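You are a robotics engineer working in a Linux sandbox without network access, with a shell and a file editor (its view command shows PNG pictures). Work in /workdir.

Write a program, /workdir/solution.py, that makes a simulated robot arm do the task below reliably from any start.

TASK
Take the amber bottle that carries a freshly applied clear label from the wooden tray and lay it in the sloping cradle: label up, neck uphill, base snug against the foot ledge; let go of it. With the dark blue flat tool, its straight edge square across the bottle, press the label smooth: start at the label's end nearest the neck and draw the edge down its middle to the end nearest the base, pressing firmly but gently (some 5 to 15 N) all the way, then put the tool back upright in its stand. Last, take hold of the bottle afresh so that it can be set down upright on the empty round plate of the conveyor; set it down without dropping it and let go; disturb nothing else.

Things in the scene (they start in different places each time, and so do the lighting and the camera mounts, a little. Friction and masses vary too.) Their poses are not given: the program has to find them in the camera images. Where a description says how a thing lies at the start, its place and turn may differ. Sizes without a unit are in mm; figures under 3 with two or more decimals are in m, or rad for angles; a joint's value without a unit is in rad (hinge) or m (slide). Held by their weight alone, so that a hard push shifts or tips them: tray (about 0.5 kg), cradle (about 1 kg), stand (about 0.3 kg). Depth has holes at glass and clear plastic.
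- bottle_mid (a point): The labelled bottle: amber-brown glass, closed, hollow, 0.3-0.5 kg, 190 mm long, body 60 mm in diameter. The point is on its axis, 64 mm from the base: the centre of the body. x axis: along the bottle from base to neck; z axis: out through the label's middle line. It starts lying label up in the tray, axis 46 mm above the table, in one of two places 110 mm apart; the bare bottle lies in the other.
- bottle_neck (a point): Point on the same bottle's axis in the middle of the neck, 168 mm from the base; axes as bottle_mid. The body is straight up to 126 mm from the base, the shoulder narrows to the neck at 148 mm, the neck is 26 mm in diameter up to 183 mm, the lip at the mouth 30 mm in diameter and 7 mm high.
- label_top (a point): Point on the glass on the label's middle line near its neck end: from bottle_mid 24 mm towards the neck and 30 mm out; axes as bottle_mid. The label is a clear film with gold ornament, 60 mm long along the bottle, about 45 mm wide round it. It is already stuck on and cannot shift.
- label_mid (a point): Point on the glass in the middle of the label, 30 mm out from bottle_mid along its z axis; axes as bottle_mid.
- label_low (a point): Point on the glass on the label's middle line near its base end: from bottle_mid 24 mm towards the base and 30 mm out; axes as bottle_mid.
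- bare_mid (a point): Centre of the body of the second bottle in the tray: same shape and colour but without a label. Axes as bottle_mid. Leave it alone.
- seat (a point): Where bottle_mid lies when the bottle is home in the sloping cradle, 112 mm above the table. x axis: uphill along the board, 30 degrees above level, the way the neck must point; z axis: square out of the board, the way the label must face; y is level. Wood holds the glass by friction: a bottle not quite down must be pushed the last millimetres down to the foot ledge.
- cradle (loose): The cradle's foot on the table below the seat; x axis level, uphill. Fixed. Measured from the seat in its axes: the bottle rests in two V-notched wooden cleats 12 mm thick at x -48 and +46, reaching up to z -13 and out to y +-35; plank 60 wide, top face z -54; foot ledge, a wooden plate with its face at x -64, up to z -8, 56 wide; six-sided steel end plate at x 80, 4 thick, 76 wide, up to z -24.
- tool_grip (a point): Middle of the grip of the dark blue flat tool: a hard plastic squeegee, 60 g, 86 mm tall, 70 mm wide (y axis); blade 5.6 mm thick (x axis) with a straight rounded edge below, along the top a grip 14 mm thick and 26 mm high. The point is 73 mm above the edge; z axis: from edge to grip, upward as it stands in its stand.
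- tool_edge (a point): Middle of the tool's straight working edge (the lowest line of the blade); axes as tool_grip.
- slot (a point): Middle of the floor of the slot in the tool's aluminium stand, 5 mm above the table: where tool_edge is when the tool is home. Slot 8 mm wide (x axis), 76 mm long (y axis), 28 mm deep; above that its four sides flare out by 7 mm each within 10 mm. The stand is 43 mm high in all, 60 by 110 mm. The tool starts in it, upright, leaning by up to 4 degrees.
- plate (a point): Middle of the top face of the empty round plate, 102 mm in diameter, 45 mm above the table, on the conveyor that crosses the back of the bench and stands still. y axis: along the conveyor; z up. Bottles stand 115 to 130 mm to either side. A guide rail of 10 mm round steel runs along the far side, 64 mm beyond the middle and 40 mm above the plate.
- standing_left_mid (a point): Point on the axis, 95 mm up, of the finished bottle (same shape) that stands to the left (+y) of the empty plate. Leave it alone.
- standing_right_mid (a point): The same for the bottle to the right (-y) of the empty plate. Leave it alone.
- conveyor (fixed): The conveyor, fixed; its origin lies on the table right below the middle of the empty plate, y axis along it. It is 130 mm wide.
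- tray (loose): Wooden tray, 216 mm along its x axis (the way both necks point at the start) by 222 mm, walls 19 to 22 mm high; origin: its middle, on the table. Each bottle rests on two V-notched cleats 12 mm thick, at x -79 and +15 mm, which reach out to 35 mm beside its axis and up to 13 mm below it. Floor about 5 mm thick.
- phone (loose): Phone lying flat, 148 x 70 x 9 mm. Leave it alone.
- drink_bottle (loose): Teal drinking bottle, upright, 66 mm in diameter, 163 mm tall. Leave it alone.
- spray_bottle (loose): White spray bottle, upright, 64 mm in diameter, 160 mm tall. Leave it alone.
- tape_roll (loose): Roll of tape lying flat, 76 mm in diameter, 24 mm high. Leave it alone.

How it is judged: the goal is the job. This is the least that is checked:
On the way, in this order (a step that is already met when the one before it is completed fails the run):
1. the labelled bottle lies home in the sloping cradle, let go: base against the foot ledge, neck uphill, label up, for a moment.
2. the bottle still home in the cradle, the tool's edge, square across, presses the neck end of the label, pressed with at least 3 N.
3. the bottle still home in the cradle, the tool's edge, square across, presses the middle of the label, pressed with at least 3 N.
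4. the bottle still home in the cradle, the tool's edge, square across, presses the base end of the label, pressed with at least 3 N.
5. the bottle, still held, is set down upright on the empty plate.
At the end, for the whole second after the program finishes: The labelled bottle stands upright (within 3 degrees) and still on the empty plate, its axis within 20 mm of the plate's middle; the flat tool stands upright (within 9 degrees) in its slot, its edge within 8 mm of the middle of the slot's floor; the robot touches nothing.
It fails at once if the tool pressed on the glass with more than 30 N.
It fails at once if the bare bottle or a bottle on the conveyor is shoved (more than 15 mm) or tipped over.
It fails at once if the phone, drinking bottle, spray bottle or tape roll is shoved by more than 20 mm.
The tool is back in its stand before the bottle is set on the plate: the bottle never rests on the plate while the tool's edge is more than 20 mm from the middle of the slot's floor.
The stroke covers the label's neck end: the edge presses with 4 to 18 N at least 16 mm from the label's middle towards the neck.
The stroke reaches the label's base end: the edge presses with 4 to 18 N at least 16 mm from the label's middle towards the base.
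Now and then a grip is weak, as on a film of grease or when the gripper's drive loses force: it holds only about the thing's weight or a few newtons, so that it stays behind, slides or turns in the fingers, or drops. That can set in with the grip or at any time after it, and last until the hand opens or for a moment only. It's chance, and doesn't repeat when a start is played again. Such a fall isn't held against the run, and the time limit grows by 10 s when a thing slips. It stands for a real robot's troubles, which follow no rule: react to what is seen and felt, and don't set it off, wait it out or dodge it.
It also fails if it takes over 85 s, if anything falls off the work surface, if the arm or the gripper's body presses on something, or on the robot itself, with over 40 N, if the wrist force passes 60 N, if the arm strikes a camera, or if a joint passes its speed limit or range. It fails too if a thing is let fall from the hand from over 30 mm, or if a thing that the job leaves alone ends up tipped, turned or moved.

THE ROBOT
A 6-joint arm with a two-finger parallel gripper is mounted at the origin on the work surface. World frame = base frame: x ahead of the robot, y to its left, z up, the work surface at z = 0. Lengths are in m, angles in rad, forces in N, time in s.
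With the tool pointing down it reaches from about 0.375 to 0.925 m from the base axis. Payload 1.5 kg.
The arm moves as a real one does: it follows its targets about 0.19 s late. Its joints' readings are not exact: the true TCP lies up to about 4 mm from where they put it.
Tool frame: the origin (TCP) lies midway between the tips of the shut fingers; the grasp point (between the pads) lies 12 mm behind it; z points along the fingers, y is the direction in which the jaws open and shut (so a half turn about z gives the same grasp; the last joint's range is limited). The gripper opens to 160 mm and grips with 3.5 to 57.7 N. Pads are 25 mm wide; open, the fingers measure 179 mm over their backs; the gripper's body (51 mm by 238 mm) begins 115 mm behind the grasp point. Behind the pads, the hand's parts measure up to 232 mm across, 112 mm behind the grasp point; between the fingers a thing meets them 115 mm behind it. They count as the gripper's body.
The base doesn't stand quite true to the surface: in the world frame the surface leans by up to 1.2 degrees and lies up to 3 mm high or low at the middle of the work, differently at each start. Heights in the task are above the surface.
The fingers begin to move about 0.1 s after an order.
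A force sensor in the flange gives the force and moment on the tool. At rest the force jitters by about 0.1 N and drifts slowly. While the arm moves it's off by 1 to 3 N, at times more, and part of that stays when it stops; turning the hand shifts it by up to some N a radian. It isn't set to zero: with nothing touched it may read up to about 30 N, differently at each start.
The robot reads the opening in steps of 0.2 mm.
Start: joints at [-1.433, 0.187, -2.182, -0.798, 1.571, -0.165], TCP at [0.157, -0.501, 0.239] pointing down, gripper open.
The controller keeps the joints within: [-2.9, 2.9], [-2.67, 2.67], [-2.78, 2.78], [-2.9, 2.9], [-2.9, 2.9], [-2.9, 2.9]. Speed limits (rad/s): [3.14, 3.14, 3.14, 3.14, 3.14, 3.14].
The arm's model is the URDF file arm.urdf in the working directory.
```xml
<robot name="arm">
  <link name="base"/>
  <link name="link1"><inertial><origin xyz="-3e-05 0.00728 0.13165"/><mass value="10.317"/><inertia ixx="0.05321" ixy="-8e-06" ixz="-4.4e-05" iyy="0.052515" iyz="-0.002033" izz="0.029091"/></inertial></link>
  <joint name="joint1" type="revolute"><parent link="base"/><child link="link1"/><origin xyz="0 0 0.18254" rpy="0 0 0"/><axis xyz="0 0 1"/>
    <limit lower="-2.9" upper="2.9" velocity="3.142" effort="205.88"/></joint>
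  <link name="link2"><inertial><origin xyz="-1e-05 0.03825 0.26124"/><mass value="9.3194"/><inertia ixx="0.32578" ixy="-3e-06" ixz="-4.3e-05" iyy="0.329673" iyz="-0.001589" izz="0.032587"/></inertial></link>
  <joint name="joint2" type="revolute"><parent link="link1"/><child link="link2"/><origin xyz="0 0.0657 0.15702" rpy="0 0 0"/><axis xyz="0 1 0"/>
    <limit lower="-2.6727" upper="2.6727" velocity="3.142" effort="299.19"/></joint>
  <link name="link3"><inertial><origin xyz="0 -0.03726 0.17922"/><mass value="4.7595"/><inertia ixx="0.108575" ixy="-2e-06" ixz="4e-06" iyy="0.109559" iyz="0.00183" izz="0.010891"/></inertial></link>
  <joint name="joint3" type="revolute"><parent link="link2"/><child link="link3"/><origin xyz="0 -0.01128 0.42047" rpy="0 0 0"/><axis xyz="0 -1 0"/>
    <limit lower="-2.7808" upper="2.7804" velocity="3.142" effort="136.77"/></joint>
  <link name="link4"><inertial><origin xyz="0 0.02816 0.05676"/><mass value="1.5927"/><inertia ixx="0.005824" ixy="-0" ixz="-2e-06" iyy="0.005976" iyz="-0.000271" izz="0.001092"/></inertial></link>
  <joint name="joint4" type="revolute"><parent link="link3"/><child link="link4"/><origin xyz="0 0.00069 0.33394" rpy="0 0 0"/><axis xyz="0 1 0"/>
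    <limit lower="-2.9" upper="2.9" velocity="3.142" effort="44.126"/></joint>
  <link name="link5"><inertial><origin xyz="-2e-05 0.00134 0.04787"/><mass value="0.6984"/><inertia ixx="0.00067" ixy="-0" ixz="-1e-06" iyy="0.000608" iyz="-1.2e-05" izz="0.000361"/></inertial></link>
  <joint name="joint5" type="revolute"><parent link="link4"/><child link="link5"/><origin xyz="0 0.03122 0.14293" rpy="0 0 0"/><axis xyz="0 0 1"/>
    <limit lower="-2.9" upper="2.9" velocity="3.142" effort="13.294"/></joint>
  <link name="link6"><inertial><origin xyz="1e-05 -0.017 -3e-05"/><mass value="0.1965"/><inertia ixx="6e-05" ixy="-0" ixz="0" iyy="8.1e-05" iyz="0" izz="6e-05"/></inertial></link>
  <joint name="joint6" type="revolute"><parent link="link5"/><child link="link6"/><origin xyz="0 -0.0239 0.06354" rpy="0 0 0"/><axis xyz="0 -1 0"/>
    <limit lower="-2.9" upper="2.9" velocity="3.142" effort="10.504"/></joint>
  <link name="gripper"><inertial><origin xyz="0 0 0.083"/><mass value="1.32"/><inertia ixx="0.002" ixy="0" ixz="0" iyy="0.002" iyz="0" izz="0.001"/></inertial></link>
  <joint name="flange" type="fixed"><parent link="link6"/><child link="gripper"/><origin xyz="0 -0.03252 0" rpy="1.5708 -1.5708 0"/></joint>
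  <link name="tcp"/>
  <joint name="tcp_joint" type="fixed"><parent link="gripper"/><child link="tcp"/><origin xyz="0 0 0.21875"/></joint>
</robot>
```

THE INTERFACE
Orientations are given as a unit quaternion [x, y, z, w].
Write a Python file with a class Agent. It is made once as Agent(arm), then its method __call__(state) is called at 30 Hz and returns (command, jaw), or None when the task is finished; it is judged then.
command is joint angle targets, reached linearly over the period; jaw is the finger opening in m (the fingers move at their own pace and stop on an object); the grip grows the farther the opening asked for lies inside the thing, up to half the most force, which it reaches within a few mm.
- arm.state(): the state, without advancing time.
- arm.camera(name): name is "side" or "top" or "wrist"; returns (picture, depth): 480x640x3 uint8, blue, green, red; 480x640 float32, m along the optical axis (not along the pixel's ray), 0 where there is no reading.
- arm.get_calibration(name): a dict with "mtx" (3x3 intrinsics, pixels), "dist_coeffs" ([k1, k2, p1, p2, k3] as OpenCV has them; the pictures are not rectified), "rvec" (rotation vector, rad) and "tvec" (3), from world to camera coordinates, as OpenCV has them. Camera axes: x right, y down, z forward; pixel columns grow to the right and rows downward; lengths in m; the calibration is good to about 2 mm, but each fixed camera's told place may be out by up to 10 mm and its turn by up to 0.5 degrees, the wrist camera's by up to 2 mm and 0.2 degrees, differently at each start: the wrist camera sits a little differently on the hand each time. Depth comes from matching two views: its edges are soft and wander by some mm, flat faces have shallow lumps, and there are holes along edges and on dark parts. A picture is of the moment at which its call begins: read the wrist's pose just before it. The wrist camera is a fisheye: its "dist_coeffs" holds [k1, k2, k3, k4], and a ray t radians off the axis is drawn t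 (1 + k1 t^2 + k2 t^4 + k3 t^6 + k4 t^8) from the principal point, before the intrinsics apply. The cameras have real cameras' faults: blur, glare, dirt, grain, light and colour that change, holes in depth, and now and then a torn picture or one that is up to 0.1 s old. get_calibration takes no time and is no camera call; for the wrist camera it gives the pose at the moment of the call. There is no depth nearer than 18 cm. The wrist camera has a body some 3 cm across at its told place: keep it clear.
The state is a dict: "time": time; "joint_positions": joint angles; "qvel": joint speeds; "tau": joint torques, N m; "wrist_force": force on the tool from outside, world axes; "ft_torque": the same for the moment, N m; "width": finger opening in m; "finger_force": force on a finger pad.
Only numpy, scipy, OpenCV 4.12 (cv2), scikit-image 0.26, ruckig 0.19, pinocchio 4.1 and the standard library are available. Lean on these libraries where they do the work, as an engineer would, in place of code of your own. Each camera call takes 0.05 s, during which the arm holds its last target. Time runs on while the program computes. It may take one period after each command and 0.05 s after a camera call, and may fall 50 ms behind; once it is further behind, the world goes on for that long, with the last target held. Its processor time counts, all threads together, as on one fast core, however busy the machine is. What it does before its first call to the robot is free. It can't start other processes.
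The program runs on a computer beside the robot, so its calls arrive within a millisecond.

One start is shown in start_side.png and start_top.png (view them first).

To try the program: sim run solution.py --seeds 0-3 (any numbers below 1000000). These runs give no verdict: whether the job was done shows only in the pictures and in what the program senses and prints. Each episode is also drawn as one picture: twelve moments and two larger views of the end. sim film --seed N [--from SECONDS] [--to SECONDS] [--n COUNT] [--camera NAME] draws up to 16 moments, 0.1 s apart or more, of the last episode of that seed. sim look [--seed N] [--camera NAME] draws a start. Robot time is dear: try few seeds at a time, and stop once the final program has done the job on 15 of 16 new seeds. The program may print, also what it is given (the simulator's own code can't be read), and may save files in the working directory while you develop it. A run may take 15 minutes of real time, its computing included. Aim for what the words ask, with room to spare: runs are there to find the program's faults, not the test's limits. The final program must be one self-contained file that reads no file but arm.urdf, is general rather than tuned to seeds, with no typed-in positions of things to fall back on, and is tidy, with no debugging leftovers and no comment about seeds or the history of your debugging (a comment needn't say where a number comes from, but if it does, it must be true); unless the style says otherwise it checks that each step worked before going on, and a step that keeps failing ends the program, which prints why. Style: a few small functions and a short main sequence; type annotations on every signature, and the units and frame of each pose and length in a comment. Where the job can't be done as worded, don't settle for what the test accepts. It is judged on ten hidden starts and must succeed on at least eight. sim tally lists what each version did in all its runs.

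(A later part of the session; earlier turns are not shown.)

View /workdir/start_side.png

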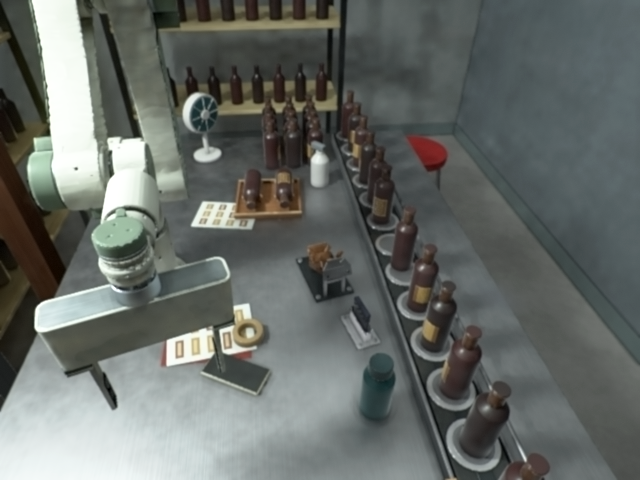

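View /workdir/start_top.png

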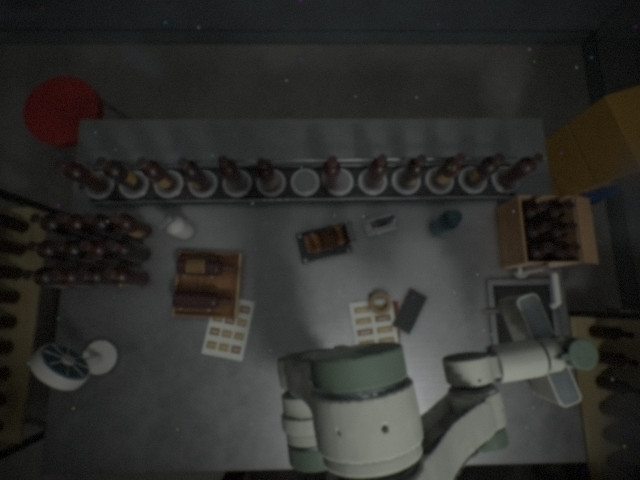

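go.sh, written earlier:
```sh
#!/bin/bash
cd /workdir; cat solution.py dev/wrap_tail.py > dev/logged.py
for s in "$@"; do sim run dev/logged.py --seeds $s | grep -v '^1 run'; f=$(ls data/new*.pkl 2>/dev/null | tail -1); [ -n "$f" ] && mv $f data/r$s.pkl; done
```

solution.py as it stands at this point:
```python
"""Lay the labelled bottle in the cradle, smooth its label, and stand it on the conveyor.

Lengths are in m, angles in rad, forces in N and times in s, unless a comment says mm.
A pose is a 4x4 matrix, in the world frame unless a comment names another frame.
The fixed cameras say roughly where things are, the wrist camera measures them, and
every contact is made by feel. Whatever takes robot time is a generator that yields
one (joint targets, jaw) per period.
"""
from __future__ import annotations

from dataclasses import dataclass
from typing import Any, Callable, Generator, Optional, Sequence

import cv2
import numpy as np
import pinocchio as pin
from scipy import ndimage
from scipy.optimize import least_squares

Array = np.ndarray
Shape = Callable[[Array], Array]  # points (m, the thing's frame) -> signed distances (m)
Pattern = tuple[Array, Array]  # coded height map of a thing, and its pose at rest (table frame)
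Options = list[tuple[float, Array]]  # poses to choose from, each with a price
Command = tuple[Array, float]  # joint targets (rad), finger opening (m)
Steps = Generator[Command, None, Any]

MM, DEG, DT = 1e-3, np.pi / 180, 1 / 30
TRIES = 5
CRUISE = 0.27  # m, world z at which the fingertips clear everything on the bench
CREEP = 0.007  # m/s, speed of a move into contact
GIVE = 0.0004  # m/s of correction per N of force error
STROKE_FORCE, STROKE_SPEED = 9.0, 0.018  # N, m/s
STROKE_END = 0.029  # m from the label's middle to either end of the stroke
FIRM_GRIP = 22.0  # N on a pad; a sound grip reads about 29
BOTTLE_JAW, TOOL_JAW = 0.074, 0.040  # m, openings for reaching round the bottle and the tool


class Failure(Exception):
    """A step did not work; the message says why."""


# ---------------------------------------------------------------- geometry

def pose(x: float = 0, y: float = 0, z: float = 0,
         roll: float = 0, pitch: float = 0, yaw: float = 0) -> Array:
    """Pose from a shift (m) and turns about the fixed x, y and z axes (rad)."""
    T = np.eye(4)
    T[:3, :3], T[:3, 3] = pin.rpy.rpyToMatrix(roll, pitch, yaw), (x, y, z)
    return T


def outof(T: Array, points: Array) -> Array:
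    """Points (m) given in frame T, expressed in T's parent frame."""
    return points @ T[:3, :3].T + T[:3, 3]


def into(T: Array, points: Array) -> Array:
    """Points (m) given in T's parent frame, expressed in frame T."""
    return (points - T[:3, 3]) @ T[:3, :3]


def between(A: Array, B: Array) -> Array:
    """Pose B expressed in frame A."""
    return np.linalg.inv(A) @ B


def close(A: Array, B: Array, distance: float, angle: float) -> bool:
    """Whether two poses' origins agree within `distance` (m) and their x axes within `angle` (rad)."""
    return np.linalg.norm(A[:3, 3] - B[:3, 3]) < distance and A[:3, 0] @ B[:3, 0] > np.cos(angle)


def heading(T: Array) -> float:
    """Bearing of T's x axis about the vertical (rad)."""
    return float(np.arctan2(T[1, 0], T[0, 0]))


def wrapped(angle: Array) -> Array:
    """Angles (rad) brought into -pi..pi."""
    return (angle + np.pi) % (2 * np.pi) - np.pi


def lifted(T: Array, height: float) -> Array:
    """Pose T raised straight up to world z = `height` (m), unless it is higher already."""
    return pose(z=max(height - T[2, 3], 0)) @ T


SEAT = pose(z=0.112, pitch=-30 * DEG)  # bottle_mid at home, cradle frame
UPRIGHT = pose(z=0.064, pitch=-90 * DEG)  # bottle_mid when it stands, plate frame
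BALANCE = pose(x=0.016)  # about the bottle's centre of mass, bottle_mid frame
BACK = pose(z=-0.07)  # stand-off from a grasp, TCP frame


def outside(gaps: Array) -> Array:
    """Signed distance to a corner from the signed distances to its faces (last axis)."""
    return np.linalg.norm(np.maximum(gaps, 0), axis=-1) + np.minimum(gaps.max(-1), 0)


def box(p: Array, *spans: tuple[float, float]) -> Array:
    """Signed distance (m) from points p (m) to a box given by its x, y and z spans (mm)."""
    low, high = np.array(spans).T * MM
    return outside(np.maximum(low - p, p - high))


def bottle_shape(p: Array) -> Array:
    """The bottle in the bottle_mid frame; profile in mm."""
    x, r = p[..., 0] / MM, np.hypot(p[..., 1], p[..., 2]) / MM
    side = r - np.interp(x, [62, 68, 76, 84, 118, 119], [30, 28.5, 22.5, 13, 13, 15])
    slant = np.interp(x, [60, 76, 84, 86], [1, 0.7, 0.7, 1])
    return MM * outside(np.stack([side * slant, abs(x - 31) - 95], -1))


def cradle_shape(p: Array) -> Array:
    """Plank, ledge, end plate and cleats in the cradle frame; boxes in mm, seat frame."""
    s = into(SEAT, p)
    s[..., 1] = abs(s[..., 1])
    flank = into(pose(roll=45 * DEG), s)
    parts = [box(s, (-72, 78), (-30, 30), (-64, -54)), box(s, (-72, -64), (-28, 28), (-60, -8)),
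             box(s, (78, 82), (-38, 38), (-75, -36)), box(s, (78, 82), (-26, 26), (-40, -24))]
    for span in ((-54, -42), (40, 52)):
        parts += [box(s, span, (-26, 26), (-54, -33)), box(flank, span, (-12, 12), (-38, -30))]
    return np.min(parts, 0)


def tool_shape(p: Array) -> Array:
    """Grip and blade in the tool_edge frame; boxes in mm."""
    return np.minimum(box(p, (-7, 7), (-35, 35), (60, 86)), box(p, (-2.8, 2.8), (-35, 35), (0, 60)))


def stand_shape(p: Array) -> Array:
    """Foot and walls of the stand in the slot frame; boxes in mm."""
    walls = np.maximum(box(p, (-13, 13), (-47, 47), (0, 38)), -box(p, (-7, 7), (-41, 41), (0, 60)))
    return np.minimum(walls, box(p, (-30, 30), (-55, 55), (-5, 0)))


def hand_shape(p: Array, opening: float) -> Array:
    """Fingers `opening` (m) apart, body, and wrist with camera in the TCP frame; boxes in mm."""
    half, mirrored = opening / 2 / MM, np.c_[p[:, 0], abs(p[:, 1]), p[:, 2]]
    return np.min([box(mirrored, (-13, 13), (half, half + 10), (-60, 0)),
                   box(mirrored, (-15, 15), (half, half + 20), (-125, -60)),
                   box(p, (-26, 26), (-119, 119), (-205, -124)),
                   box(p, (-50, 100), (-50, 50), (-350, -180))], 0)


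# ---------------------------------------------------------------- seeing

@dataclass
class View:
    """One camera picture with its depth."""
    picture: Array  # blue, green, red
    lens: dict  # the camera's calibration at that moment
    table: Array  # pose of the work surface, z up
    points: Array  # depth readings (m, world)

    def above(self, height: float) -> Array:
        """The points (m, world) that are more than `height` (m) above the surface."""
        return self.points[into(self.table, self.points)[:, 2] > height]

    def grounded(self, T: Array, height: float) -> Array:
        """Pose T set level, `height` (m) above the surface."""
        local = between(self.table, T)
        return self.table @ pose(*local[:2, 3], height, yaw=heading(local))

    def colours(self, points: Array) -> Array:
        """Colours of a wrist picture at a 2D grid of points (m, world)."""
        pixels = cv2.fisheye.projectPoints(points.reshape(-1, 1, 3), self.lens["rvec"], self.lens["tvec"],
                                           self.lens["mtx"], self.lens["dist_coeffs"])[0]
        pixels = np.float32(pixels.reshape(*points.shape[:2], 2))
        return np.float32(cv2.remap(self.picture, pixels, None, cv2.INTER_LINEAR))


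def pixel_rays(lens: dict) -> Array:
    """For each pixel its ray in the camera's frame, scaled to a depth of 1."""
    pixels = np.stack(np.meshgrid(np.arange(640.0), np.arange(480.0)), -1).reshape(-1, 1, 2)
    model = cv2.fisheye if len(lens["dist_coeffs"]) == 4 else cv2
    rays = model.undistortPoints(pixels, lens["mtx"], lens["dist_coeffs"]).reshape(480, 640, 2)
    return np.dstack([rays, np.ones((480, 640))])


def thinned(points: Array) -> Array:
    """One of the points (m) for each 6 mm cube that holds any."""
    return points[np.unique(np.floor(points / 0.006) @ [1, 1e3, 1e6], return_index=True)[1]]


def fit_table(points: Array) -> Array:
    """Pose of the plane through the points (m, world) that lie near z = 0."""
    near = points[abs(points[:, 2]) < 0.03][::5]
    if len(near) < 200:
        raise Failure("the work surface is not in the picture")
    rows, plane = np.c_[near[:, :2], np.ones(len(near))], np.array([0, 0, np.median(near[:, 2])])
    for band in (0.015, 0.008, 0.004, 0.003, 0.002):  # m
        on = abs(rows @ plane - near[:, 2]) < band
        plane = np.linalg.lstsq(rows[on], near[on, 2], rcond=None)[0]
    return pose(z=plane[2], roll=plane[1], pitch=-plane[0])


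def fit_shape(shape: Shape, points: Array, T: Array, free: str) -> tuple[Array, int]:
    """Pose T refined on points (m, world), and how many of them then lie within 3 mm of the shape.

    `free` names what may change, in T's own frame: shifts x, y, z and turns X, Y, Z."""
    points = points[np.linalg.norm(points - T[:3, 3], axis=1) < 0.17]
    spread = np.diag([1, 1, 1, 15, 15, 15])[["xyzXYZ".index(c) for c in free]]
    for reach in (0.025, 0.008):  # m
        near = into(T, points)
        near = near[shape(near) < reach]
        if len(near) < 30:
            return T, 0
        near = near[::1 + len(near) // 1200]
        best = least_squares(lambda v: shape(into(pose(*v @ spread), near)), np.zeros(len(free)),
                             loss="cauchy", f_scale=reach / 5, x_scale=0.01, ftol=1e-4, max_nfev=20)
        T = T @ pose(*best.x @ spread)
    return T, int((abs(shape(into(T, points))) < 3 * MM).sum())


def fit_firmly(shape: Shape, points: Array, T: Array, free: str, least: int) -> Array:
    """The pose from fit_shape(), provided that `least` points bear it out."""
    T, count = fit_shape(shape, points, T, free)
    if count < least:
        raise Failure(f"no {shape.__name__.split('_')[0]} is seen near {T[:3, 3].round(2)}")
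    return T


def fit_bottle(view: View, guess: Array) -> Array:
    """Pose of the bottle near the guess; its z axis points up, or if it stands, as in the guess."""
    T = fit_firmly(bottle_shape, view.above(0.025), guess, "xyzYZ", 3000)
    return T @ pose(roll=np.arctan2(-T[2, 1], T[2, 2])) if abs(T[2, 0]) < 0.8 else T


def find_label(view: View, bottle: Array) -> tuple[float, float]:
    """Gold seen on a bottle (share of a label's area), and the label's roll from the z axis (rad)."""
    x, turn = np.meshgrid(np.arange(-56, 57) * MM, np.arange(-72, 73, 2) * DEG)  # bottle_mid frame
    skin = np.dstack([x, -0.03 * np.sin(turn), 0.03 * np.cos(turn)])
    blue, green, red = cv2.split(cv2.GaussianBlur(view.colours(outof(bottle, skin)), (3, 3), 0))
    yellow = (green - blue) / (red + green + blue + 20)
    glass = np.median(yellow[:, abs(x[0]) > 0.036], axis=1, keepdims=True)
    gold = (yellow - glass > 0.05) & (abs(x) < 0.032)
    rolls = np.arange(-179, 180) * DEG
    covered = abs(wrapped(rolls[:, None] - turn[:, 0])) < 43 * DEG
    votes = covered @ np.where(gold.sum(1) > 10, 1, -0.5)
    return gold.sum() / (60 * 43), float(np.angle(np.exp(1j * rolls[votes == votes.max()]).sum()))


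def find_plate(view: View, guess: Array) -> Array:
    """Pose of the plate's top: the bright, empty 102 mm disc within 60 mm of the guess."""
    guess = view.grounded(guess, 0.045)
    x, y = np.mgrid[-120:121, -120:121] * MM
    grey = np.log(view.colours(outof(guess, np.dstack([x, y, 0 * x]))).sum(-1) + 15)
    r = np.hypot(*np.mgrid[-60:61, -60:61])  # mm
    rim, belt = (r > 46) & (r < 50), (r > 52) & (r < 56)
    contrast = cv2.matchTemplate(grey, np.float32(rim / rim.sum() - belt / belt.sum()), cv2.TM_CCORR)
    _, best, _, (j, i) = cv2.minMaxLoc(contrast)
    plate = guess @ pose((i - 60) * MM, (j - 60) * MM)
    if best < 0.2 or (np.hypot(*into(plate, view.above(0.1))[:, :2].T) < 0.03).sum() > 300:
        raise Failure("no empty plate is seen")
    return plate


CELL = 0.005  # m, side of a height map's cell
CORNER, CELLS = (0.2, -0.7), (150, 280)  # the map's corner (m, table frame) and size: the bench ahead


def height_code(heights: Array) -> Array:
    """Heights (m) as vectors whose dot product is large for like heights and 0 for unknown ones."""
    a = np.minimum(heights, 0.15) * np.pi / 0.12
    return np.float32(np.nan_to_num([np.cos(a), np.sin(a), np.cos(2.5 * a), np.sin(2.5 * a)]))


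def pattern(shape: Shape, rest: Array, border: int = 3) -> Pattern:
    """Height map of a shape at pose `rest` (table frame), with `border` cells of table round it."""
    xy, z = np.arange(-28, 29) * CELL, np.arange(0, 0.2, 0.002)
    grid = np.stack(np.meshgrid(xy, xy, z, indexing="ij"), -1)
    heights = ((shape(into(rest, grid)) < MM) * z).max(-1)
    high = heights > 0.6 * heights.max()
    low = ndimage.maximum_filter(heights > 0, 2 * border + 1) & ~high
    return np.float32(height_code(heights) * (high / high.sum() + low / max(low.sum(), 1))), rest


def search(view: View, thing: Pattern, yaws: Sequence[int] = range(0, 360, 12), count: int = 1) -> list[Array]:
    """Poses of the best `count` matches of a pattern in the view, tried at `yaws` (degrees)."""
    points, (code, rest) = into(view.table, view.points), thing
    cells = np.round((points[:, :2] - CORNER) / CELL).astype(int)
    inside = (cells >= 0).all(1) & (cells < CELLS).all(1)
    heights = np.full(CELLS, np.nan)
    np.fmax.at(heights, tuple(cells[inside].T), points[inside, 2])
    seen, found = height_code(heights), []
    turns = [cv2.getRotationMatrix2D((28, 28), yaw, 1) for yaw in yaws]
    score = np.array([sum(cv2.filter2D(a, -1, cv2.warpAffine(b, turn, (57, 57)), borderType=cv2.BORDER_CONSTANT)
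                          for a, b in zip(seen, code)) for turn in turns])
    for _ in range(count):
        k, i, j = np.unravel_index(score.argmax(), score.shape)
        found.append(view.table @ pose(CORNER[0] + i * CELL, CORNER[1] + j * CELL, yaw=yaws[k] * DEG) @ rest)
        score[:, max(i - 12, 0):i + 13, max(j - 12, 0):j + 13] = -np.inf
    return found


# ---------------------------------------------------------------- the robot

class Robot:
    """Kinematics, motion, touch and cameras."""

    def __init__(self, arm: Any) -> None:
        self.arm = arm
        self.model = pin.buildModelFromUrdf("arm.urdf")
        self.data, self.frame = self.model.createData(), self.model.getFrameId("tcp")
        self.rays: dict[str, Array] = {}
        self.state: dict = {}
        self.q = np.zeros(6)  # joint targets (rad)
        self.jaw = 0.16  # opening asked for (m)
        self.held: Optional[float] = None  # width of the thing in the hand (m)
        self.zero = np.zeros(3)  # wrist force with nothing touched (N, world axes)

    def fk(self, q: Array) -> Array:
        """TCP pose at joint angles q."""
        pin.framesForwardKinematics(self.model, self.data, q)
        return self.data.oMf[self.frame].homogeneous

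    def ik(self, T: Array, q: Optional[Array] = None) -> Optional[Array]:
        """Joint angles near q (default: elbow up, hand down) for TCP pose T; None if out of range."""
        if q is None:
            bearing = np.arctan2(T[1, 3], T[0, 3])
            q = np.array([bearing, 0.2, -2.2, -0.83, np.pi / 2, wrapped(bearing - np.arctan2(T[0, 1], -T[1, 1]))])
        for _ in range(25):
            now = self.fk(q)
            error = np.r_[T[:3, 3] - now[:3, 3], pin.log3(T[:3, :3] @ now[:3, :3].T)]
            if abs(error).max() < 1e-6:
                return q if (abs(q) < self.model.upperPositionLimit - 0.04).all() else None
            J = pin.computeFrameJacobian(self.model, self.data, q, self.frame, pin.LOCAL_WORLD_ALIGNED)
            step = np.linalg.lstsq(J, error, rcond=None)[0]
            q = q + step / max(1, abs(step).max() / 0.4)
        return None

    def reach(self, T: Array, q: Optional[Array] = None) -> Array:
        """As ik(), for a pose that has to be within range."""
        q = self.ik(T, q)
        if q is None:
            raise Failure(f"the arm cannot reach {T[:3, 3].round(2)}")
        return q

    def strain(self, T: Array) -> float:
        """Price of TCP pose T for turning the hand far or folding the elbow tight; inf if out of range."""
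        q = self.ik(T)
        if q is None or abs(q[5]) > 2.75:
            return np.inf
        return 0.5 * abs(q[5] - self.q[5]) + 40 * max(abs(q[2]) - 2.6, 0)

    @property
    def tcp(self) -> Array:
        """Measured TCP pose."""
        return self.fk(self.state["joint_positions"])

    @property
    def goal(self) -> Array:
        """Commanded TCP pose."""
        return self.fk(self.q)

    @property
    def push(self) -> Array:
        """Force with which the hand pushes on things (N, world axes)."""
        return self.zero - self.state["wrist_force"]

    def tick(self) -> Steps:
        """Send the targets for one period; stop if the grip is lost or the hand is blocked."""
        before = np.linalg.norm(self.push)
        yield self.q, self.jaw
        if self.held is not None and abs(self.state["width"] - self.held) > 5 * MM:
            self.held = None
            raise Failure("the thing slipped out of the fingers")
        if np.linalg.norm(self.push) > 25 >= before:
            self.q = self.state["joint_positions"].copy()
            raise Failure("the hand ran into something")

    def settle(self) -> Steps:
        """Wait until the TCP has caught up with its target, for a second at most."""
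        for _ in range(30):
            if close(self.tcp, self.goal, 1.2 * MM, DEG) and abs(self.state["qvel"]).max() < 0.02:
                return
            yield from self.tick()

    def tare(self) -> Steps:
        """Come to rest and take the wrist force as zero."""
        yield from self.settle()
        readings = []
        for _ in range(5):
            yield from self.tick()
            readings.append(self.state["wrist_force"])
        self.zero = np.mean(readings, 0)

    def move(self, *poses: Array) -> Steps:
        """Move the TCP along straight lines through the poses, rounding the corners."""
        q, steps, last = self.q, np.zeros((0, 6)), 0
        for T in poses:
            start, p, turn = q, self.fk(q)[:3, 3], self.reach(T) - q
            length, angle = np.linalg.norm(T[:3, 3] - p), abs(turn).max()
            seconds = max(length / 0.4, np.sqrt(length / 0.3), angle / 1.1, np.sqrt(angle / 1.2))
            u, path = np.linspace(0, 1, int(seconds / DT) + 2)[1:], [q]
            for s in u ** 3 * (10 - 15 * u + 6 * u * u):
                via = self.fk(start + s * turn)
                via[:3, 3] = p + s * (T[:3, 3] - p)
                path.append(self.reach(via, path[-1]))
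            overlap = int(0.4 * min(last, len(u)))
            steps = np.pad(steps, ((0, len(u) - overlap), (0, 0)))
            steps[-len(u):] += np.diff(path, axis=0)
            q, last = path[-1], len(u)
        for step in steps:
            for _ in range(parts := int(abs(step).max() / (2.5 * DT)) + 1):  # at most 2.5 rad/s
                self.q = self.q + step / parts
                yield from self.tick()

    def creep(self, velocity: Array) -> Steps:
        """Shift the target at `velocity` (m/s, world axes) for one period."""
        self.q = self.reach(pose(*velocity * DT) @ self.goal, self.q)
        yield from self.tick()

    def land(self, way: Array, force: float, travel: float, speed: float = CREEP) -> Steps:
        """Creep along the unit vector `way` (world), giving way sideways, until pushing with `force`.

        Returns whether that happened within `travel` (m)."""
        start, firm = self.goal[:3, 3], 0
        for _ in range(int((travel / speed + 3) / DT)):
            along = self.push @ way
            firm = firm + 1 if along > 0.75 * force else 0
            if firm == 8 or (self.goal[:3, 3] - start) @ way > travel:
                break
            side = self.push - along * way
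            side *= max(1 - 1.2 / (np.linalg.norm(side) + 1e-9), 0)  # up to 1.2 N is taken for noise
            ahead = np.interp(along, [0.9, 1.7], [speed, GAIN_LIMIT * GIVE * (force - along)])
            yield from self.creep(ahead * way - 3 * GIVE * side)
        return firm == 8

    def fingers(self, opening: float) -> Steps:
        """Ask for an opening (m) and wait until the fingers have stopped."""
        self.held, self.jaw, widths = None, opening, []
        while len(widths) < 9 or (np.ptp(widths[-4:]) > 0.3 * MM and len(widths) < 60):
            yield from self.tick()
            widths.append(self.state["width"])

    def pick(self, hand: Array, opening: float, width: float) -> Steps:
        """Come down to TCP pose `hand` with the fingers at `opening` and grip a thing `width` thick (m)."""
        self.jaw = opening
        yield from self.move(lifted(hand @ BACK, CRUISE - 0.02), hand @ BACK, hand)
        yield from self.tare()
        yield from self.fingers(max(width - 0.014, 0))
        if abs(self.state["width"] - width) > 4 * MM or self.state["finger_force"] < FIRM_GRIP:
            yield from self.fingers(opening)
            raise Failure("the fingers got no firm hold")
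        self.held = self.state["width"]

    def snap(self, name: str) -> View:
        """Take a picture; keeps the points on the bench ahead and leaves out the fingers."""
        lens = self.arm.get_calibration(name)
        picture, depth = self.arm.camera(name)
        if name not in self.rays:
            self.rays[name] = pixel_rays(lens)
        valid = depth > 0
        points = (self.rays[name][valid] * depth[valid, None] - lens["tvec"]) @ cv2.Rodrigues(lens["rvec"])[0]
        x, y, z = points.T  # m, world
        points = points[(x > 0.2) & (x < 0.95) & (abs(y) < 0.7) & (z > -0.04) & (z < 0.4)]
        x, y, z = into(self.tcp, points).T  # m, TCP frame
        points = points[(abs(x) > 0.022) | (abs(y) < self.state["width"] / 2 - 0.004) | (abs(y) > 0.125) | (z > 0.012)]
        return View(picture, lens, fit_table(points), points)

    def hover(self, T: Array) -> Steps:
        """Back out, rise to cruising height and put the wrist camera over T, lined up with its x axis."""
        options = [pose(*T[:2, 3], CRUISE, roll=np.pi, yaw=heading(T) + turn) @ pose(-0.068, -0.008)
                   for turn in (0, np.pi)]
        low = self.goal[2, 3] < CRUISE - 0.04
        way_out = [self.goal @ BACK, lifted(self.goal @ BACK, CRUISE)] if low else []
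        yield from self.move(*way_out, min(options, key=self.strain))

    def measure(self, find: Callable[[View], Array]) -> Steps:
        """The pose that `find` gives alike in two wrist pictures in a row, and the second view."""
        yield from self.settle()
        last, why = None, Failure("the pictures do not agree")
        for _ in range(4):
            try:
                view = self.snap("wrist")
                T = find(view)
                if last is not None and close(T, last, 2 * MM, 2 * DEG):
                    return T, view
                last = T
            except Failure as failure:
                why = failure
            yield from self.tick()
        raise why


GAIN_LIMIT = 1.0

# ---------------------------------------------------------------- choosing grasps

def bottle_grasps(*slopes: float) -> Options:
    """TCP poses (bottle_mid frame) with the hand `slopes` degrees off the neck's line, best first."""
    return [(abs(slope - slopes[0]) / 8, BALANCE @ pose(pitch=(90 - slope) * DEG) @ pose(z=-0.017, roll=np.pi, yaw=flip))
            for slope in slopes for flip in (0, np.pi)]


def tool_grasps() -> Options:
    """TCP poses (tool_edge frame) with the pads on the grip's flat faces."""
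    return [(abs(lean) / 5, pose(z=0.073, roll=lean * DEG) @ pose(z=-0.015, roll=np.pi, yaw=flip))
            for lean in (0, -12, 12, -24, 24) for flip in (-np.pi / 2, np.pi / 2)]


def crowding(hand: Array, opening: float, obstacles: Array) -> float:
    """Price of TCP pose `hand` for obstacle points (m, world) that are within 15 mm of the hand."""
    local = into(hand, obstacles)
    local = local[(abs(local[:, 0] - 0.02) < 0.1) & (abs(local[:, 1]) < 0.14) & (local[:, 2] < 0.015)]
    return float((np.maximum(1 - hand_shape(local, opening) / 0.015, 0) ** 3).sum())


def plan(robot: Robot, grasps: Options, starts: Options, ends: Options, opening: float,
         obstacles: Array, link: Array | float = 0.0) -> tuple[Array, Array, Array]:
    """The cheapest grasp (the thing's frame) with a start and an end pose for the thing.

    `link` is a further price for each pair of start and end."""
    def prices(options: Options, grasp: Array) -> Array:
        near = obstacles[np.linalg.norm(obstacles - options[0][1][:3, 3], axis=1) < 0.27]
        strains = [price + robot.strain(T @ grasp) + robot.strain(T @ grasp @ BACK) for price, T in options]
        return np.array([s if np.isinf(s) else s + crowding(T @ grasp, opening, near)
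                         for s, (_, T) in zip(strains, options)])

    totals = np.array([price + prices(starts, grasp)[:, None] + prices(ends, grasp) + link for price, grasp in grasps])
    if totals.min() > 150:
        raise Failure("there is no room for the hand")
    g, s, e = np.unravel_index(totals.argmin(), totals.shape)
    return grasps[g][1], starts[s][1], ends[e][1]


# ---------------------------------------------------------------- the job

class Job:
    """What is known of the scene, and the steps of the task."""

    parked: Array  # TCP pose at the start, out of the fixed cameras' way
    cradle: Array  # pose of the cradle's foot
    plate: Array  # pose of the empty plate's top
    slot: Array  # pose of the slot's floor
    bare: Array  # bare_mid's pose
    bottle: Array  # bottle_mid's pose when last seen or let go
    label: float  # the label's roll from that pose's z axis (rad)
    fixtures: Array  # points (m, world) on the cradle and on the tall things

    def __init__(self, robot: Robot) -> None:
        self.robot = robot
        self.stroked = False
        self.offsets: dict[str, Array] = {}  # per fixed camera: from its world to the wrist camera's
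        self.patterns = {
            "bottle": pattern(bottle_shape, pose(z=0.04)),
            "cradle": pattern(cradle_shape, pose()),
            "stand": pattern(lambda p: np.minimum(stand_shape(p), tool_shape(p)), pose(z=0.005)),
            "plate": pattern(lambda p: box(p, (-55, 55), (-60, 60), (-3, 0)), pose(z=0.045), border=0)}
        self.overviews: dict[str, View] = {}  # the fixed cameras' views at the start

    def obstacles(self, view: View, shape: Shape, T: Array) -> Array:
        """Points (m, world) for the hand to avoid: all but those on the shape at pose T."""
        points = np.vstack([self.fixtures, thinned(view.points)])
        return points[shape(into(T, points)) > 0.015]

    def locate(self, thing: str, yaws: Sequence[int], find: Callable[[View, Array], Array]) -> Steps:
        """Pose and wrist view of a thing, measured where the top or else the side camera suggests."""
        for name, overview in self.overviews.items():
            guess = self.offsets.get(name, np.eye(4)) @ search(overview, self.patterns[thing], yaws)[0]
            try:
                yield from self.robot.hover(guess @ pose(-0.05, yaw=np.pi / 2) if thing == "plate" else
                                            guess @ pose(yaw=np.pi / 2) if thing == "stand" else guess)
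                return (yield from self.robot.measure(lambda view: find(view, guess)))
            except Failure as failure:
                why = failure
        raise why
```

```bash
cd /workdir; python3 - <<'E'
s=open('solution.py').read()
s=s[:s.index("# ---------------------------------------------------------------- the job")]
s=s.replace("GAIN_LIMIT = 1.0\n\n","").replace("GAIN_LIMIT * ","")
s=s.replace("from typing import Any, Callable, Generator, Optional, Sequence","from typing import Any, Callable, Generator, Iterable, Iterator, Optional, Sequence")
s=s.replace('''        self.held: Optional''','''        self.opening = 0.16  # opening that frees the thing last picked (m)
        self.held: Optional''')
s=s.replace('''        self.jaw = opening
        yield from self.move(lifted(hand @ BACK, CRUISE - 0.02)''','''        self.jaw = self.opening = opening
        yield from self.move(lifted(hand @ BACK, CRUISE)''')
s=s.replace('''            yield from self.fingers(opening)
            raise Failure("the fingers got''','''            raise Failure("the fingers got''')
s=s.replace('''    def snap(self''','''    def release(self) -> Steps:
        """Let go."""
        yield from self.fingers(self.opening)

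    def snap(self''')
s=s.replace('''lined up with its x axis."""
        options = [pose(*T[:2, 3], CRUISE, roll=np.pi, yaw=heading(T) + turn) @ pose(-0.068, -0.008)
                   for turn in (0, np.pi)]''','''square with its axes."""
        options = [pose(*T[:2, 3], CRUISE, roll=np.pi, yaw=heading(T) + quarter * np.pi / 2) @ pose(-0.06, -0.012)
                   for quarter in range(4)]''')
s=s.replace('''    T = fit_firmly(bottle_shape, view.above(0.025), guess, "xyzYZ", 3000)
''','''    T = fit_firmly(bottle_shape, view.above(0.025), guess, "xyzYZ", 4000)
''')
s=s.replace('''    T, count = fit_shape(shape, points, T, free)
    if count < least:
        raise Failure(f"no {shape.__name__.split('_')[0]} is seen near {T[:3, 3].round(2)}")
    return T
''','''    T, count = fit_shape(shape, points, guess, free)
    if count < least or not close(T, guess, 0.04, 40 * DEG):
        raise Failure(f"no {shape.__name__.split('_')[0]} is seen near {guess[:3, 3].round(2)}")
    return T
''').replace('''points: Array, T: Array, free: str, least: int) -> Array:
    """The pose from fit_shape(), provided that `least` points bear it out."""''','''points: Array, guess: Array, free: str, least: int) -> Array:
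    """The pose from fit_shape(), provided that it is near the guess and `least` points bear it out."""''')
s=s.replace('''def find_label(''','''def fit_cradle(view: View, guess: Array) -> Array:
    """Pose of the empty cradle's foot near the guess."""
    return fit_firmly(cradle_shape, view.above(0.025), view.grounded(guess, 0), "xyZ", 4000)


def fit_tool(view: View, guess: Array) -> Array:
    """tool_edge's pose if the tool, near the guess, stood straight below the top of its grip."""
    return fit_firmly(tool_shape, view.above(0.065), view.grounded(guess, 0.005), "xyzZ", 500)


def fit_slot(view: View, tool: Array) -> Array:
    """Pose of the slot's floor below the tool at pose `tool`."""
    guess, points = view.grounded(tool, 0.005), view.above(0.003)
    return fit_shape(stand_shape, points[into(guess, points)[:, 2] < 0.041], guess, "x")[0]


def find_label(''')
s=s.replace('''def find_plate(''','''def fit_labelled(view: View, guess: Array) -> Array:
    """As fit_bottle(), for a bottle that shows a label."""
    T = fit_bottle(view, guess)
    if find_label(view, T)[0] < 0.4:
        raise Failure("no labelled bottle is seen")
    return T


def find_plate(''')
s+='''# ---------------------------------------------------------------- the job

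class Scene:
    """Where the things are, and how to find them."""

    parked: Array  # TCP pose at the start, out of the fixed cameras' way
    seat: Array  # bottle_mid's pose when it is home in the cradle
    plate: Array  # pose of the empty plate's top
    tool: Array  # tool_edge's pose, see fit_tool()
    slot: Array  # pose of the slot's floor
    bare: Array  # bare_mid's pose
    bottle: Array  # bottle_mid's pose when last seen, or where it should now be
    label: float  # the label's roll from that pose's z axis (rad)
    view: View  # the latest wrist view of a thing
    fixtures: Array  # points (m, world) on the cradle and on the tall things

    def __init__(self, robot: Robot) -> None:
        self.robot = robot
        self.overviews: dict[str, View] = {}  # per fixed camera: its view with the arm parked
        self.offsets = {"top": np.eye(4), "side": np.eye(4)}  # from its world to the wrist camera's
        self.patterns = {
            "bottle": pattern(bottle_shape, pose(z=0.04)),
            "cradle": pattern(cradle_shape, pose()),
            "stand": pattern(lambda p: np.minimum(stand_shape(p), tool_shape(p)), pose(z=0.005)),
            "plate": pattern(lambda p: box(p, (-55, 55), (-60, 60), (-3, 0)), pose(z=0.045), border=0)}

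    def guesses(self, thing: str, yaws: Sequence[int] = range(0, 360, 12), count: int = 1) -> Iterator[Array]:
        """Rough poses of a thing: the top camera's `count` best, then the side camera's."""
        for name, view in self.overviews.items():
            yield from (self.offsets[name] @ T for T in search(view, self.patterns[thing], yaws, count))

    def locate(self, guesses: Iterable[Array], find: Callable[[View, Array], Array]) -> Steps:
        """The pose that `find` measures with the wrist camera, at the first guess that proves right."""
        why = Failure("there is nowhere left to look")
        for guess in guesses:
            try:
                yield from self.robot.hover(guess)
                T, self.view = yield from self.robot.measure(lambda view: find(view, guess))
                return T
            except Failure as failure:
                why = failure
        raise why

    def survey(self) -> Steps:
        """Measure the cradle and the plate, note what is in the way, and tell the two bottles apart."""
        self.parked = self.robot.tcp
        self.overviews = {name: self.robot.snap(name) for name in self.offsets}
        cradle = yield from self.locate(self.guesses("cradle"), fit_cradle)
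        self.seat, on_cradle = cradle @ SEAT, self.view.above(0.05)
        on_cradle = on_cradle[cradle_shape(into(cradle, on_cradle)) < 0.005]
        for name, view in self.overviews.items():
            seen = fit_shape(cradle_shape, view.above(0.025), view.grounded(cradle, 0), "xy")[0]
            self.offsets[name] = cradle @ np.linalg.inv(seen)
        self.plate = yield from self.locate(self.guesses("plate", [0]), find_plate)
        far, near = outof(self.offsets["top"], self.overviews["top"].above(0.14)), self.view.above(0.14)
        tall = thinned(np.vstack([far[(abs(into(self.plate, far)[:, 1]) > 0.17) & (far[:, 2] < CRUISE)],
                                  near[abs(into(self.plate, near)[:, 1]) < 0.17]]))
        self.fixtures = thinned(np.vstack([on_cradle] + [tall - (0, 0, down) for down in (0, 0.025, 0.05, 0.075)]))
        pair = list(islice(self.guesses("bottle", count=2), 2))
        self.bottle = yield from self.locate(chain(pair, self.guesses("bottle", count=2)), fit_labelled)
        self.bare = max(pair, key=lambda T: np.linalg.norm(T[:3, 3] - self.bottle[:3, 3]))

    def find_bottle(self, need_cradle: bool = False) -> Steps:
        """Measure the bottle where it should be; failing that, search the bench for it."""
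        try:
            self.bottle = yield from self.locate([self.bottle], fit_bottle)
        except Failure:
            print("The bottle is not where it should be: searching the bench.")
            yield from self.robot.move(self.parked)
            yield from self.robot.settle()
            self.overviews = {name: self.robot.snap(name) for name in self.offsets}
            lying = (T for T in self.guesses("bottle", count=2) if not close(T, self.bare, 0.05, np.pi))
            self.bottle = yield from self.locate(chain(islice(lying, 1), [self.seat], lying), fit_bottle)
            if need_cradle and not close(self.bottle, self.seat, 0.05, np.pi):
                self.seat = (yield from self.locate([self.seat @ np.linalg.inv(SEAT)], fit_cradle)) @ SEAT
                self.bottle = yield from self.locate([self.bottle], fit_bottle)
        self.label = find_label(self.view, self.bottle)[1]

    def find_tool(self) -> Steps:
        """Measure the tool and its stand."""
        self.tool = yield from self.locate(self.guesses("stand", range(0, 180, 12)), fit_tool)
        self.slot = fit_slot(self.view, self.tool)

    def bottle_grasp(self, grasp: Array) -> Steps:
        """The grasp (bottle_mid frame) as the fixed cameras see it, if the bottle has slid or turned."""
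        yield from self.robot.settle()
        hand = self.robot.tcp
        points = np.vstack([outof(offset, self.robot.snap(name).above(0.06)) for name, offset in self.offsets.items()])
        points = points[np.linalg.norm(points - hand[:3, 3], axis=1) < 0.17]
        points = points[(hand_shape(into(hand, points), 0.06) > 0.008)
                        & (cradle_shape(outof(SEAT, into(self.seat, points))) > 0.01)]
        expected = hand @ np.linalg.inv(grasp)
        fits = [fit_shape(bottle_shape, points, expected @ BALANCE @ pose(pitch=turn * DEG) @ np.linalg.inv(BALANCE), "xzY")
                for turn in (0, -30, 30, -60)]
        seen, count = max(fits, key=lambda fit: fit[1])
        unmoved = (abs(bottle_shape(into(expected, points))) < 3 * MM).sum()
        self.dbg = (between(expected, seen), count, unmoved)
        if count < max(250, 1.3 * unmoved) or close(seen, expected, 6 * MM, 5 * DEG):
            return grasp
        print("The bottle has moved in the fingers: allowing for it.")
        return between(seen, hand)

    def obstacles(self, shape: Shape, T: Array) -> Array:
        """Points (m, world) for the hand to avoid: all but those on the shape at pose T."""
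        points = np.vstack([self.fixtures, thinned(self.view.points)])
        return points[shape(into(T, points)) > 0.015]


class Job:
    """The steps of the task, each with the check that it is done."""

    def __init__(self, robot: Robot) -> None:
        self.robot, self.scene, self.stroked = robot, Scene(robot), False

    def bottle_is_home(self) -> Steps:
        """Whether the bottle lies in the cradle, against the ledge, label up."""
        scene = self.scene
        yield from scene.find_bottle(need_cradle=True)
        uphill = between(scene.seat, scene.bottle)[0, 3]  # m
        return close(scene.bottle, scene.seat, 8 * MM, 4 * DEG) and uphill < 3 * MM and abs(scene.label) < 10 * DEG

    def lay_bottle(self) -> Steps:
        """Lay the bottle in the cradle, rolling its label as far towards the top as one grasp allows."""
        robot, scene, seat = self.robot, self.scene, self.scene.seat
        before = np.arange(-40, 41, 8) * DEG  # the hand's roll round the bottle, from straight above
        after = before - (scene.label + 4 * DEG) % (8 * DEG) + 4 * DEG
        grasp, start, end = plan(robot, bottle_grasps(80, 70, 90),
                                 [(4 * abs(roll), scene.bottle @ pose(roll=roll)) for roll in before],
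                                 [(4 * abs(roll), seat @ pose(roll=roll)) for roll in after],
                                 BOTTLE_JAW, scene.obstacles(bottle_shape, scene.bottle),
                                 link=40 * abs(wrapped(scene.label - before[:, None] + after)))
        yield from robot.pick(start @ grasp, BOTTLE_JAW, 0.06)

        def off_seat(uphill: float, out: float) -> Array:
            """TCP pose with the bottle off its seat by these distances (m, seat frame)."""
            return seat @ pose(uphill, 0, out) @ between(seat, end) @ grasp

        from_below = between(seat, start)[0, 3] < -0.15 and start[:3, 0] @ seat[:3, 0] > 0.4
        height = 0.14 if from_below else CRUISE - 0.03  # m, world z of the TCP on the way
        yield from robot.move(lifted(start @ grasp, height), lifted(off_seat(0.012, 0.05), height))
        scene.bottle = seat
        grasp = yield from scene.bottle_grasp(grasp)
        yield from robot.move(off_seat(0.008, 0.012))
        yield from robot.tare()
        yield from robot.land(-seat[:3, 2], 3.0, 0.022)
        yield from robot.move(pose(*seat[:3, 2] * 3 * MM) @ robot.goal)
        yield from robot.tare()
        yield from robot.land(-seat[:3, 0], 2.0, 0.02, 0.005)
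        yield from robot.land(-seat[:3, 2], 3.0, 0.008)
        yield from robot.release()

    def label_is_smooth(self) -> Steps:
        """Whether a good stroke has been made and the tool is back in its slot."""
        yield from self.scene.find_tool()
        across, _, up = between(self.scene.slot, self.scene.tool)[:3, 3]  # m
        return self.stroked and abs(across) < 0.01 and up < 0.004

    def smooth_label(self) -> Steps:
        """Fetch the tool, make the stroke unless it is made already, and put the tool back."""
        robot, scene = self.robot, self.scene
        label = scene.bottle @ pose(roll=scene.label) @ pose(z=0.03)  # label_mid's pose
        proud = pose(z=between(scene.slot, scene.tool)[2, 3])
        grasp, _, top = plan(robot, tool_grasps(), [(0, scene.slot @ proud)],
                             [(0, label @ pose(STROKE_END, yaw=yaw)) for yaw in (0, np.pi)],
                             TOOL_JAW, scene.obstacles(tool_shape, scene.tool))
        yield from robot.pick(scene.slot @ proud @ grasp, TOOL_JAW, 0.014)
        high = lifted(scene.slot @ grasp, CRUISE + 0.02)
        if not self.stroked:
            yield from robot.move(high, top @ pose(z=0.075) @ grasp, top @ pose(z=0.015) @ grasp)
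            self.stroked = yield from self.stroke(label, grasp)
            yield from robot.move(top @ pose(z=0.075) @ grasp, high)
        yield from self.stow_tool(grasp)

    def stroke(self, label: Array, grasp: Array) -> Steps:
        """Press on the label's neck end and draw the edge down; whether the force held all the way."""
        robot, (uphill, _, out) = self.robot, label[:3, :3].T

        def edge() -> Array:
            """Where the tool's edge should be (m, label_mid frame)."""
            return between(label, robot.tcp @ np.linalg.inv(grasp))[:3, 3]

        yield from robot.tare()
        if not (yield from robot.land(-out, STROKE_FORCE, 0.023)):
            print("The tool gave way in the fingers before the stroke.")
            return False
        level, forces = edge()[2], [STROKE_FORCE] * 4
        while edge()[0] > -STROKE_END + 2 * MM:
            forces = forces[1:] + [-robot.push @ out]
            if np.mean(forces) < 5.5 or abs(edge()[2] - level) > 4 * MM:
                print("The tool gave way in the fingers during the stroke.")
                return False
            yield from robot.creep(-uphill * STROKE_SPEED - out * GIVE * (STROKE_FORCE - forces[-1]))
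        return True

    def stow_tool(self, grasp: Array) -> Steps:
        """Feel the tool down into its slot and let go; if it lands on the rim, try further along."""
        robot, slot = self.robot, self.scene.slot
        for along in (0, 0.009, -0.009, 0.018, -0.018):  # m, slot frame
            yield from robot.move(slot @ pose(0, along, 0.05) @ grasp)
            yield from robot.tare()
            if not (yield from robot.land(-slot[:3, 2], 3.0, 0.043, 0.018)):
                yield from robot.land(-slot[:3, 2], 3.0, 0.02)
            if between(slot, robot.tcp @ np.linalg.inv(grasp))[2, 3] < 0.024:
                return (yield from robot.release())
        raise Failure("the tool does not go into its slot")

    def bottle_stands(self) -> Steps:
        """Whether the bottle stands on the plate."""
        yield from self.scene.find_bottle()
        return close(self.scene.bottle, self.scene.plate @ UPRIGHT, 0.015, 10 * DEG)

    def stand_bottle(self) -> Steps:
        """Take the bottle slantwise, turn it upright and set it down on the plate."""
        robot, scene = self.robot, self.scene
        obstacles = scene.obstacles(bottle_shape, scene.bottle)
        starts = [(abs(roll) / 10, scene.bottle @ pose(roll=roll * DEG)) for roll in range(-24, 25, 8)]
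        ends = [(abs(yaw) / 12 + abs(y) / 2, scene.plate @ pose(y=y * MM, yaw=yaw * DEG) @ UPRIGHT)
                for yaw in range(-36, 37, 12) for y in (0, -6, 6)]
        grasp, start, end = plan(robot, bottle_grasps(42, 34, 50), starts, ends, BOTTLE_JAW, obstacles)
        yield from robot.pick(start @ grasp, BOTTLE_JAW, 0.06)
        ready = end @ pose(0.115, 0, 0.09) @ grasp  # above the plate and short of it
        yield from robot.move(lifted(start @ grasp, ready[2, 3]), ready)
        scene.bottle = end
        grasp = yield from scene.bottle_grasp(grasp)
        yield from robot.move(end @ pose(0.045) @ grasp, end @ pose(0.012) @ grasp)
        yield from robot.tare()
        yield from robot.land(-end[:3, 0], 3.0, 0.025)
        yield from robot.release()

    def achieve(self, done: Callable[[], Steps], act: Callable[[], Steps]) -> Steps:
        """Act until the check says it is done; after a mishap, open the hand and look again."""
        for tries_left in range(TRIES, -1, -1):
            try:
                if (yield from done()):
                    return
                if tries_left:
                    yield from act()
            except Failure as failure:
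                if self.robot.held is not None:
                    raise
                print(f"Trouble in {act.__name__}: {failure}.")
                yield from self.robot.release()
        raise Failure(f"{act.__name__} keeps failing")

    def run(self) -> Steps:
        """The whole task."""
        self.robot.q = self.robot.state["joint_positions"].copy()
        self.robot.zero = self.robot.state["wrist_force"].copy()
        try:
            yield from self.scene.survey()
            yield from self.achieve(self.bottle_is_home, self.lay_bottle)
            yield from self.achieve(self.label_is_smooth, self.smooth_label)
            yield from self.achieve(self.bottle_stands, self.stand_bottle)
            print("Done: the label is smoothed, the tool is in its stand and the bottle stands on the plate.")
        except Failure as failure:
            print(f"Stopped: {failure}.")


class Agent:
    """Runs the job, one control period per call."""

    def __init__(self, arm: Any) -> None:
        self.robot = Robot(arm)
        self.steps = Job(self.robot).run()

    def __call__(self, state: dict) -> Optional[Command]:
        self.robot.state = state
        return next(self.steps, None)
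'''
s=s.replace("from dataclasses import dataclass\n","from dataclasses import dataclass\nfrom itertools import chain, islice\n")
open('solution.py','w').write(s)
E
cat >> dev/wrap_tail.py <<'E'

def show(T): return np.r_[T[:3, 3] / MM, pin.rpy.matrixToRpy(T[:3, :3]) / DEG].round(1).tolist()
def _after(cls,name,fn):
    f=getattr(cls,name)
    def g(s,*a,**k):
        r=yield from f(s,*a,**k); rb=getattr(s,'robot',s)
        print(f"  {rb.state['time']:.1f} {name}",fn(s,r,*a)); return r
    g.__name__=name; setattr(cls,name,g)
_after(Robot,'land',lambda s,r,way,*a:(r,round(float(s.push@way),1),round(float(np.linalg.norm(s.push)),1)))
_after(Scene,'bottle_grasp',lambda s,r,*a:(show(s.dbg[0]),int(s.dbg[1]),int(s.dbg[2])) if hasattr(s,'dbg') else '')
_after(Scene,'survey',lambda s,r,*a:(show(s.seat),show(s.plate)))
_after(Job,'bottle_is_home',lambda s,r:(bool(r),show(between(s.scene.seat,s.scene.bottle)),round(s.scene.label/DEG)))
_after(Job,'label_is_smooth',lambda s,r:(bool(r),show(between(s.scene.slot,s.scene.tool)),show(s.scene.slot)))
_after(Job,'bottle_stands',lambda s,r:(bool(r),show(between(s.scene.plate@UPRIGHT if r else s.scene.seat,s.scene.bottle))))
_st=Job.stroke
def _stroke(s,label,grasp):
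    g=_st(s,label,grasp); rec=[]
    try:
        while True:
            c=next(g); rec.append((between(label,s.robot.tcp@np.linalg.inv(grasp))[0,3]*1e3,-s.robot.push@label[:3,2])); yield c
    except StopIteration as e: r=e.value
    a=np.array(rec); m=a[a[:,0]<a[0,0]-2]
    print(f"  {s.robot.state['time']:.1f} stroke",r,'x',a[0,0].round(1),a[-1,0].round(1),'peak',a[:,1].max().round(1),'F',(m[:,1].min().round(1),m[:,1].max().round(1)) if len(m) else None); return r
Job.stroke=_stroke
_plan=plan
def plan(robot,grasps,starts,ends,opening,obstacles,link=0.0):
    t=_t.process_time(); g,a,b=_plan(robot,grasps,starts,ends,opening,obstacles,link); t=_t.process_time()-t
    i=[k for k,x in enumerate(grasps) if x[1] is g][0]; j=[k for k,x in enumerate(starts) if x[1] is a][0]; k=[k for k,x in enumerate(ends) if x[1] is b][0]
    print('  plan',i,j,k,'clear mm',[round(float(hand_shape(into(T@g,obstacles),opening).min()*1e3)) for T in (a,b)],'q3',[round(float(robot.ik(T@g)[2]),2) for T in (a,b)],f'{t:.2f}s'); return g,a,b
_ff=fit_shape; _counts={}
def fit_shape(shape,points,T,free):
    r=_ff(shape,points,T,free); _counts.setdefault(shape.__name__[:4]+free,[]).append(r[1]); return r
_run=Job.run
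def _r(s):
    yield from _run(s); print('  counts',{k:(min(v),max(v)) for k,v in _counts.items()})
Job.run=_r
E
dev/go.sh 15 1
```

```text
seed 15: ran (60.18 s, 1.84 s of it while the program computed)
  peaks (forces smoothed over 0.04 s; joint_speed as a share of its limit): {'wrist_N': 9.23, 'joint_speed': 0.73}
  printed:
      6.2 survey ([466.6, -119.6, 111.9, 0.3, -28.9, -98.7], [688.5, 50.6, 48.3, 1.2, -0.3, -0.0])
      7.0 bottle_is_home (False, [-457.9, -179.9, 187.0, 18.0, 24.2, 40.2], 0)
      plan 0 5 5 clear mm [4, 13] q3 [-2.34, -2.46] 0.08s
      12.5 bottle_grasp ([0.9, 0.0, 3.1, 0.0, 1.0, 0.0], 797, 685)
      15.6 land (True, 4.5, 4.6)
      18.7 land (True, 3.4, 3.6)
      19.9 land (True, 6.2, 6.4)
      22.1 bottle_is_home (True, [1.4, 2.8, -1.2, -0.3, 0.4, 0.1], 0)
      23.8 label_is_smooth (False, [-0.3, 0.0, -0.7, 0.0, 0.0, -0.0], [546.8, -372.5, 1.2, -1.2, 0.4, 163.5])
      plan 1 0 0 clear mm [4, 57] q3 [-1.88, -2.36] 0.03s
      31.9 land (True, 9.3, 9.5)
      35.5 stroke True x 27.7 -26.9 peak 10.5 F (np.float64(7.5), np.float64(9.0))
      40.8 land (False, 0.6, 1.0)
      42.4 land (True, 6.7, 7.3)
      44.9 label_is_smooth (True, [-3.1, -0.0, -0.6, 0.0, -0.0, 0.0], [547.3, -374.5, 1.1, -1.2, 0.4, 163.7])
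      46.4 bottle_stands (False, [1.7, 2.8, -1.4, -0.4, 0.3, -0.1])
      plan 4 3 9 clear mm [17, -4] q3 [-2.4, -2.02] 0.12s
      51.5 bottle_grasp ([2.5, 0.0, -1.6, 0.0, -0.1, 0.0], 970, 904)
      55.3 land (True, 5.9, 6.0)
      58.7 bottle_stands (True, [-0.5, -3.8, -7.4, 0.1, -2.5, 4.2])
    Done: the label is smoothed, the tool is in its stand and the bottle stands on the plate.
      counts {'cradxyZ': (9858, 10109), 'cradxy': (624, 769), 'bottxyzYZ': (4445, 12833), 'bottxzY': (413, 970), 'toolxyzZ': (1143, 1176), 'stanx': (2654, 2854)}
seed 15 drawn, picture: /workdir/pics/film_20_15.png
seed 1: ran (62.43 s, 1.9 s of it while the program computed)
  peaks (forces smoothed over 0.04 s; joint_speed as a share of its limit): {'wrist_N': 8.59, 'joint_speed': 0.72}
  printed:
      7.4 survey ([512.9, -66.3, 112.6, -0.7, -30.0, -101.1], [684.8, 75.2, 42.8, 0.2, 0.7, -0.0])
      8.0 bottle_is_home (False, [-257.7, -107.5, 71.9, 5.6, 29.9, 9.9], -1)
      plan 2 5 5 clear mm [4, 15] q3 [-2.48, -2.33] 0.10s
      13.2 bottle_grasp ([0.4, 0.0, 2.2, 0.0, 0.6, 0.0], 679, 630)
      16.4 land (True, 3.3, 3.3)
      19.1 land (True, 2.8, 2.8)
      20.2 land (True, 5.3, 5.4)
      22.3 bottle_is_home (True, [1.0, 2.9, -0.0, 0.8, 0.2, 0.0], -2)
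      24.1 label_is_smooth (False, [0.8, 0.0, -0.3, 0.0, 0.0, 0.0], [548.2, -281.3, 4.9, 0.2, 0.4, 28.4])
      plan 6 0 1 clear mm [4, 55] q3 [-2.21, -2.48] 0.03s
      33.4 land (True, 7.7, 7.9)
      36.9 stroke True x 28.6 -26.5 peak 9.3 F (np.float64(7.2), np.float64(9.1))
      42.2 land (False, 0.5, 0.7)
      43.6 land (True, 6.6, 6.7)
      46.3 label_is_smooth (True, [2.5, 0.0, -0.2, 0.0, 0.0, 0.0], [546.6, -276.1, 5.2, 0.3, 0.5, 28.3])
      47.7 bottle_stands (False, [1.7, 0.8, -0.0, 0.8, -0.0, 0.1])
      plan 4 0 13 clear mm [-4, -19] q3 [-2.01, -2.04] 0.14s
      54.0 bottle_grasp ([1.1, 0.0, -2.5, -0.0, -0.7, 0.0], 879, 787)
      57.7 land (True, 5.9, 6.0)
      61.0 bottle_stands (True, [0.4, -9.0, -4.1, 12.0, -1.1, 4.3])
    Done: the label is smoothed, the tool is in its stand and the bottle stands on the plate.
      counts {'cradxyZ': (9722, 9908), 'cradxy': (589, 682), 'bottxyzYZ': (4433, 13295), 'bottxzY': (386, 879), 'toolxyzZ': (1099, 1195), 'stanx': (2811, 3288)}
seed 1 drawn, picture: /workdir/pics/film_21_1.png
```

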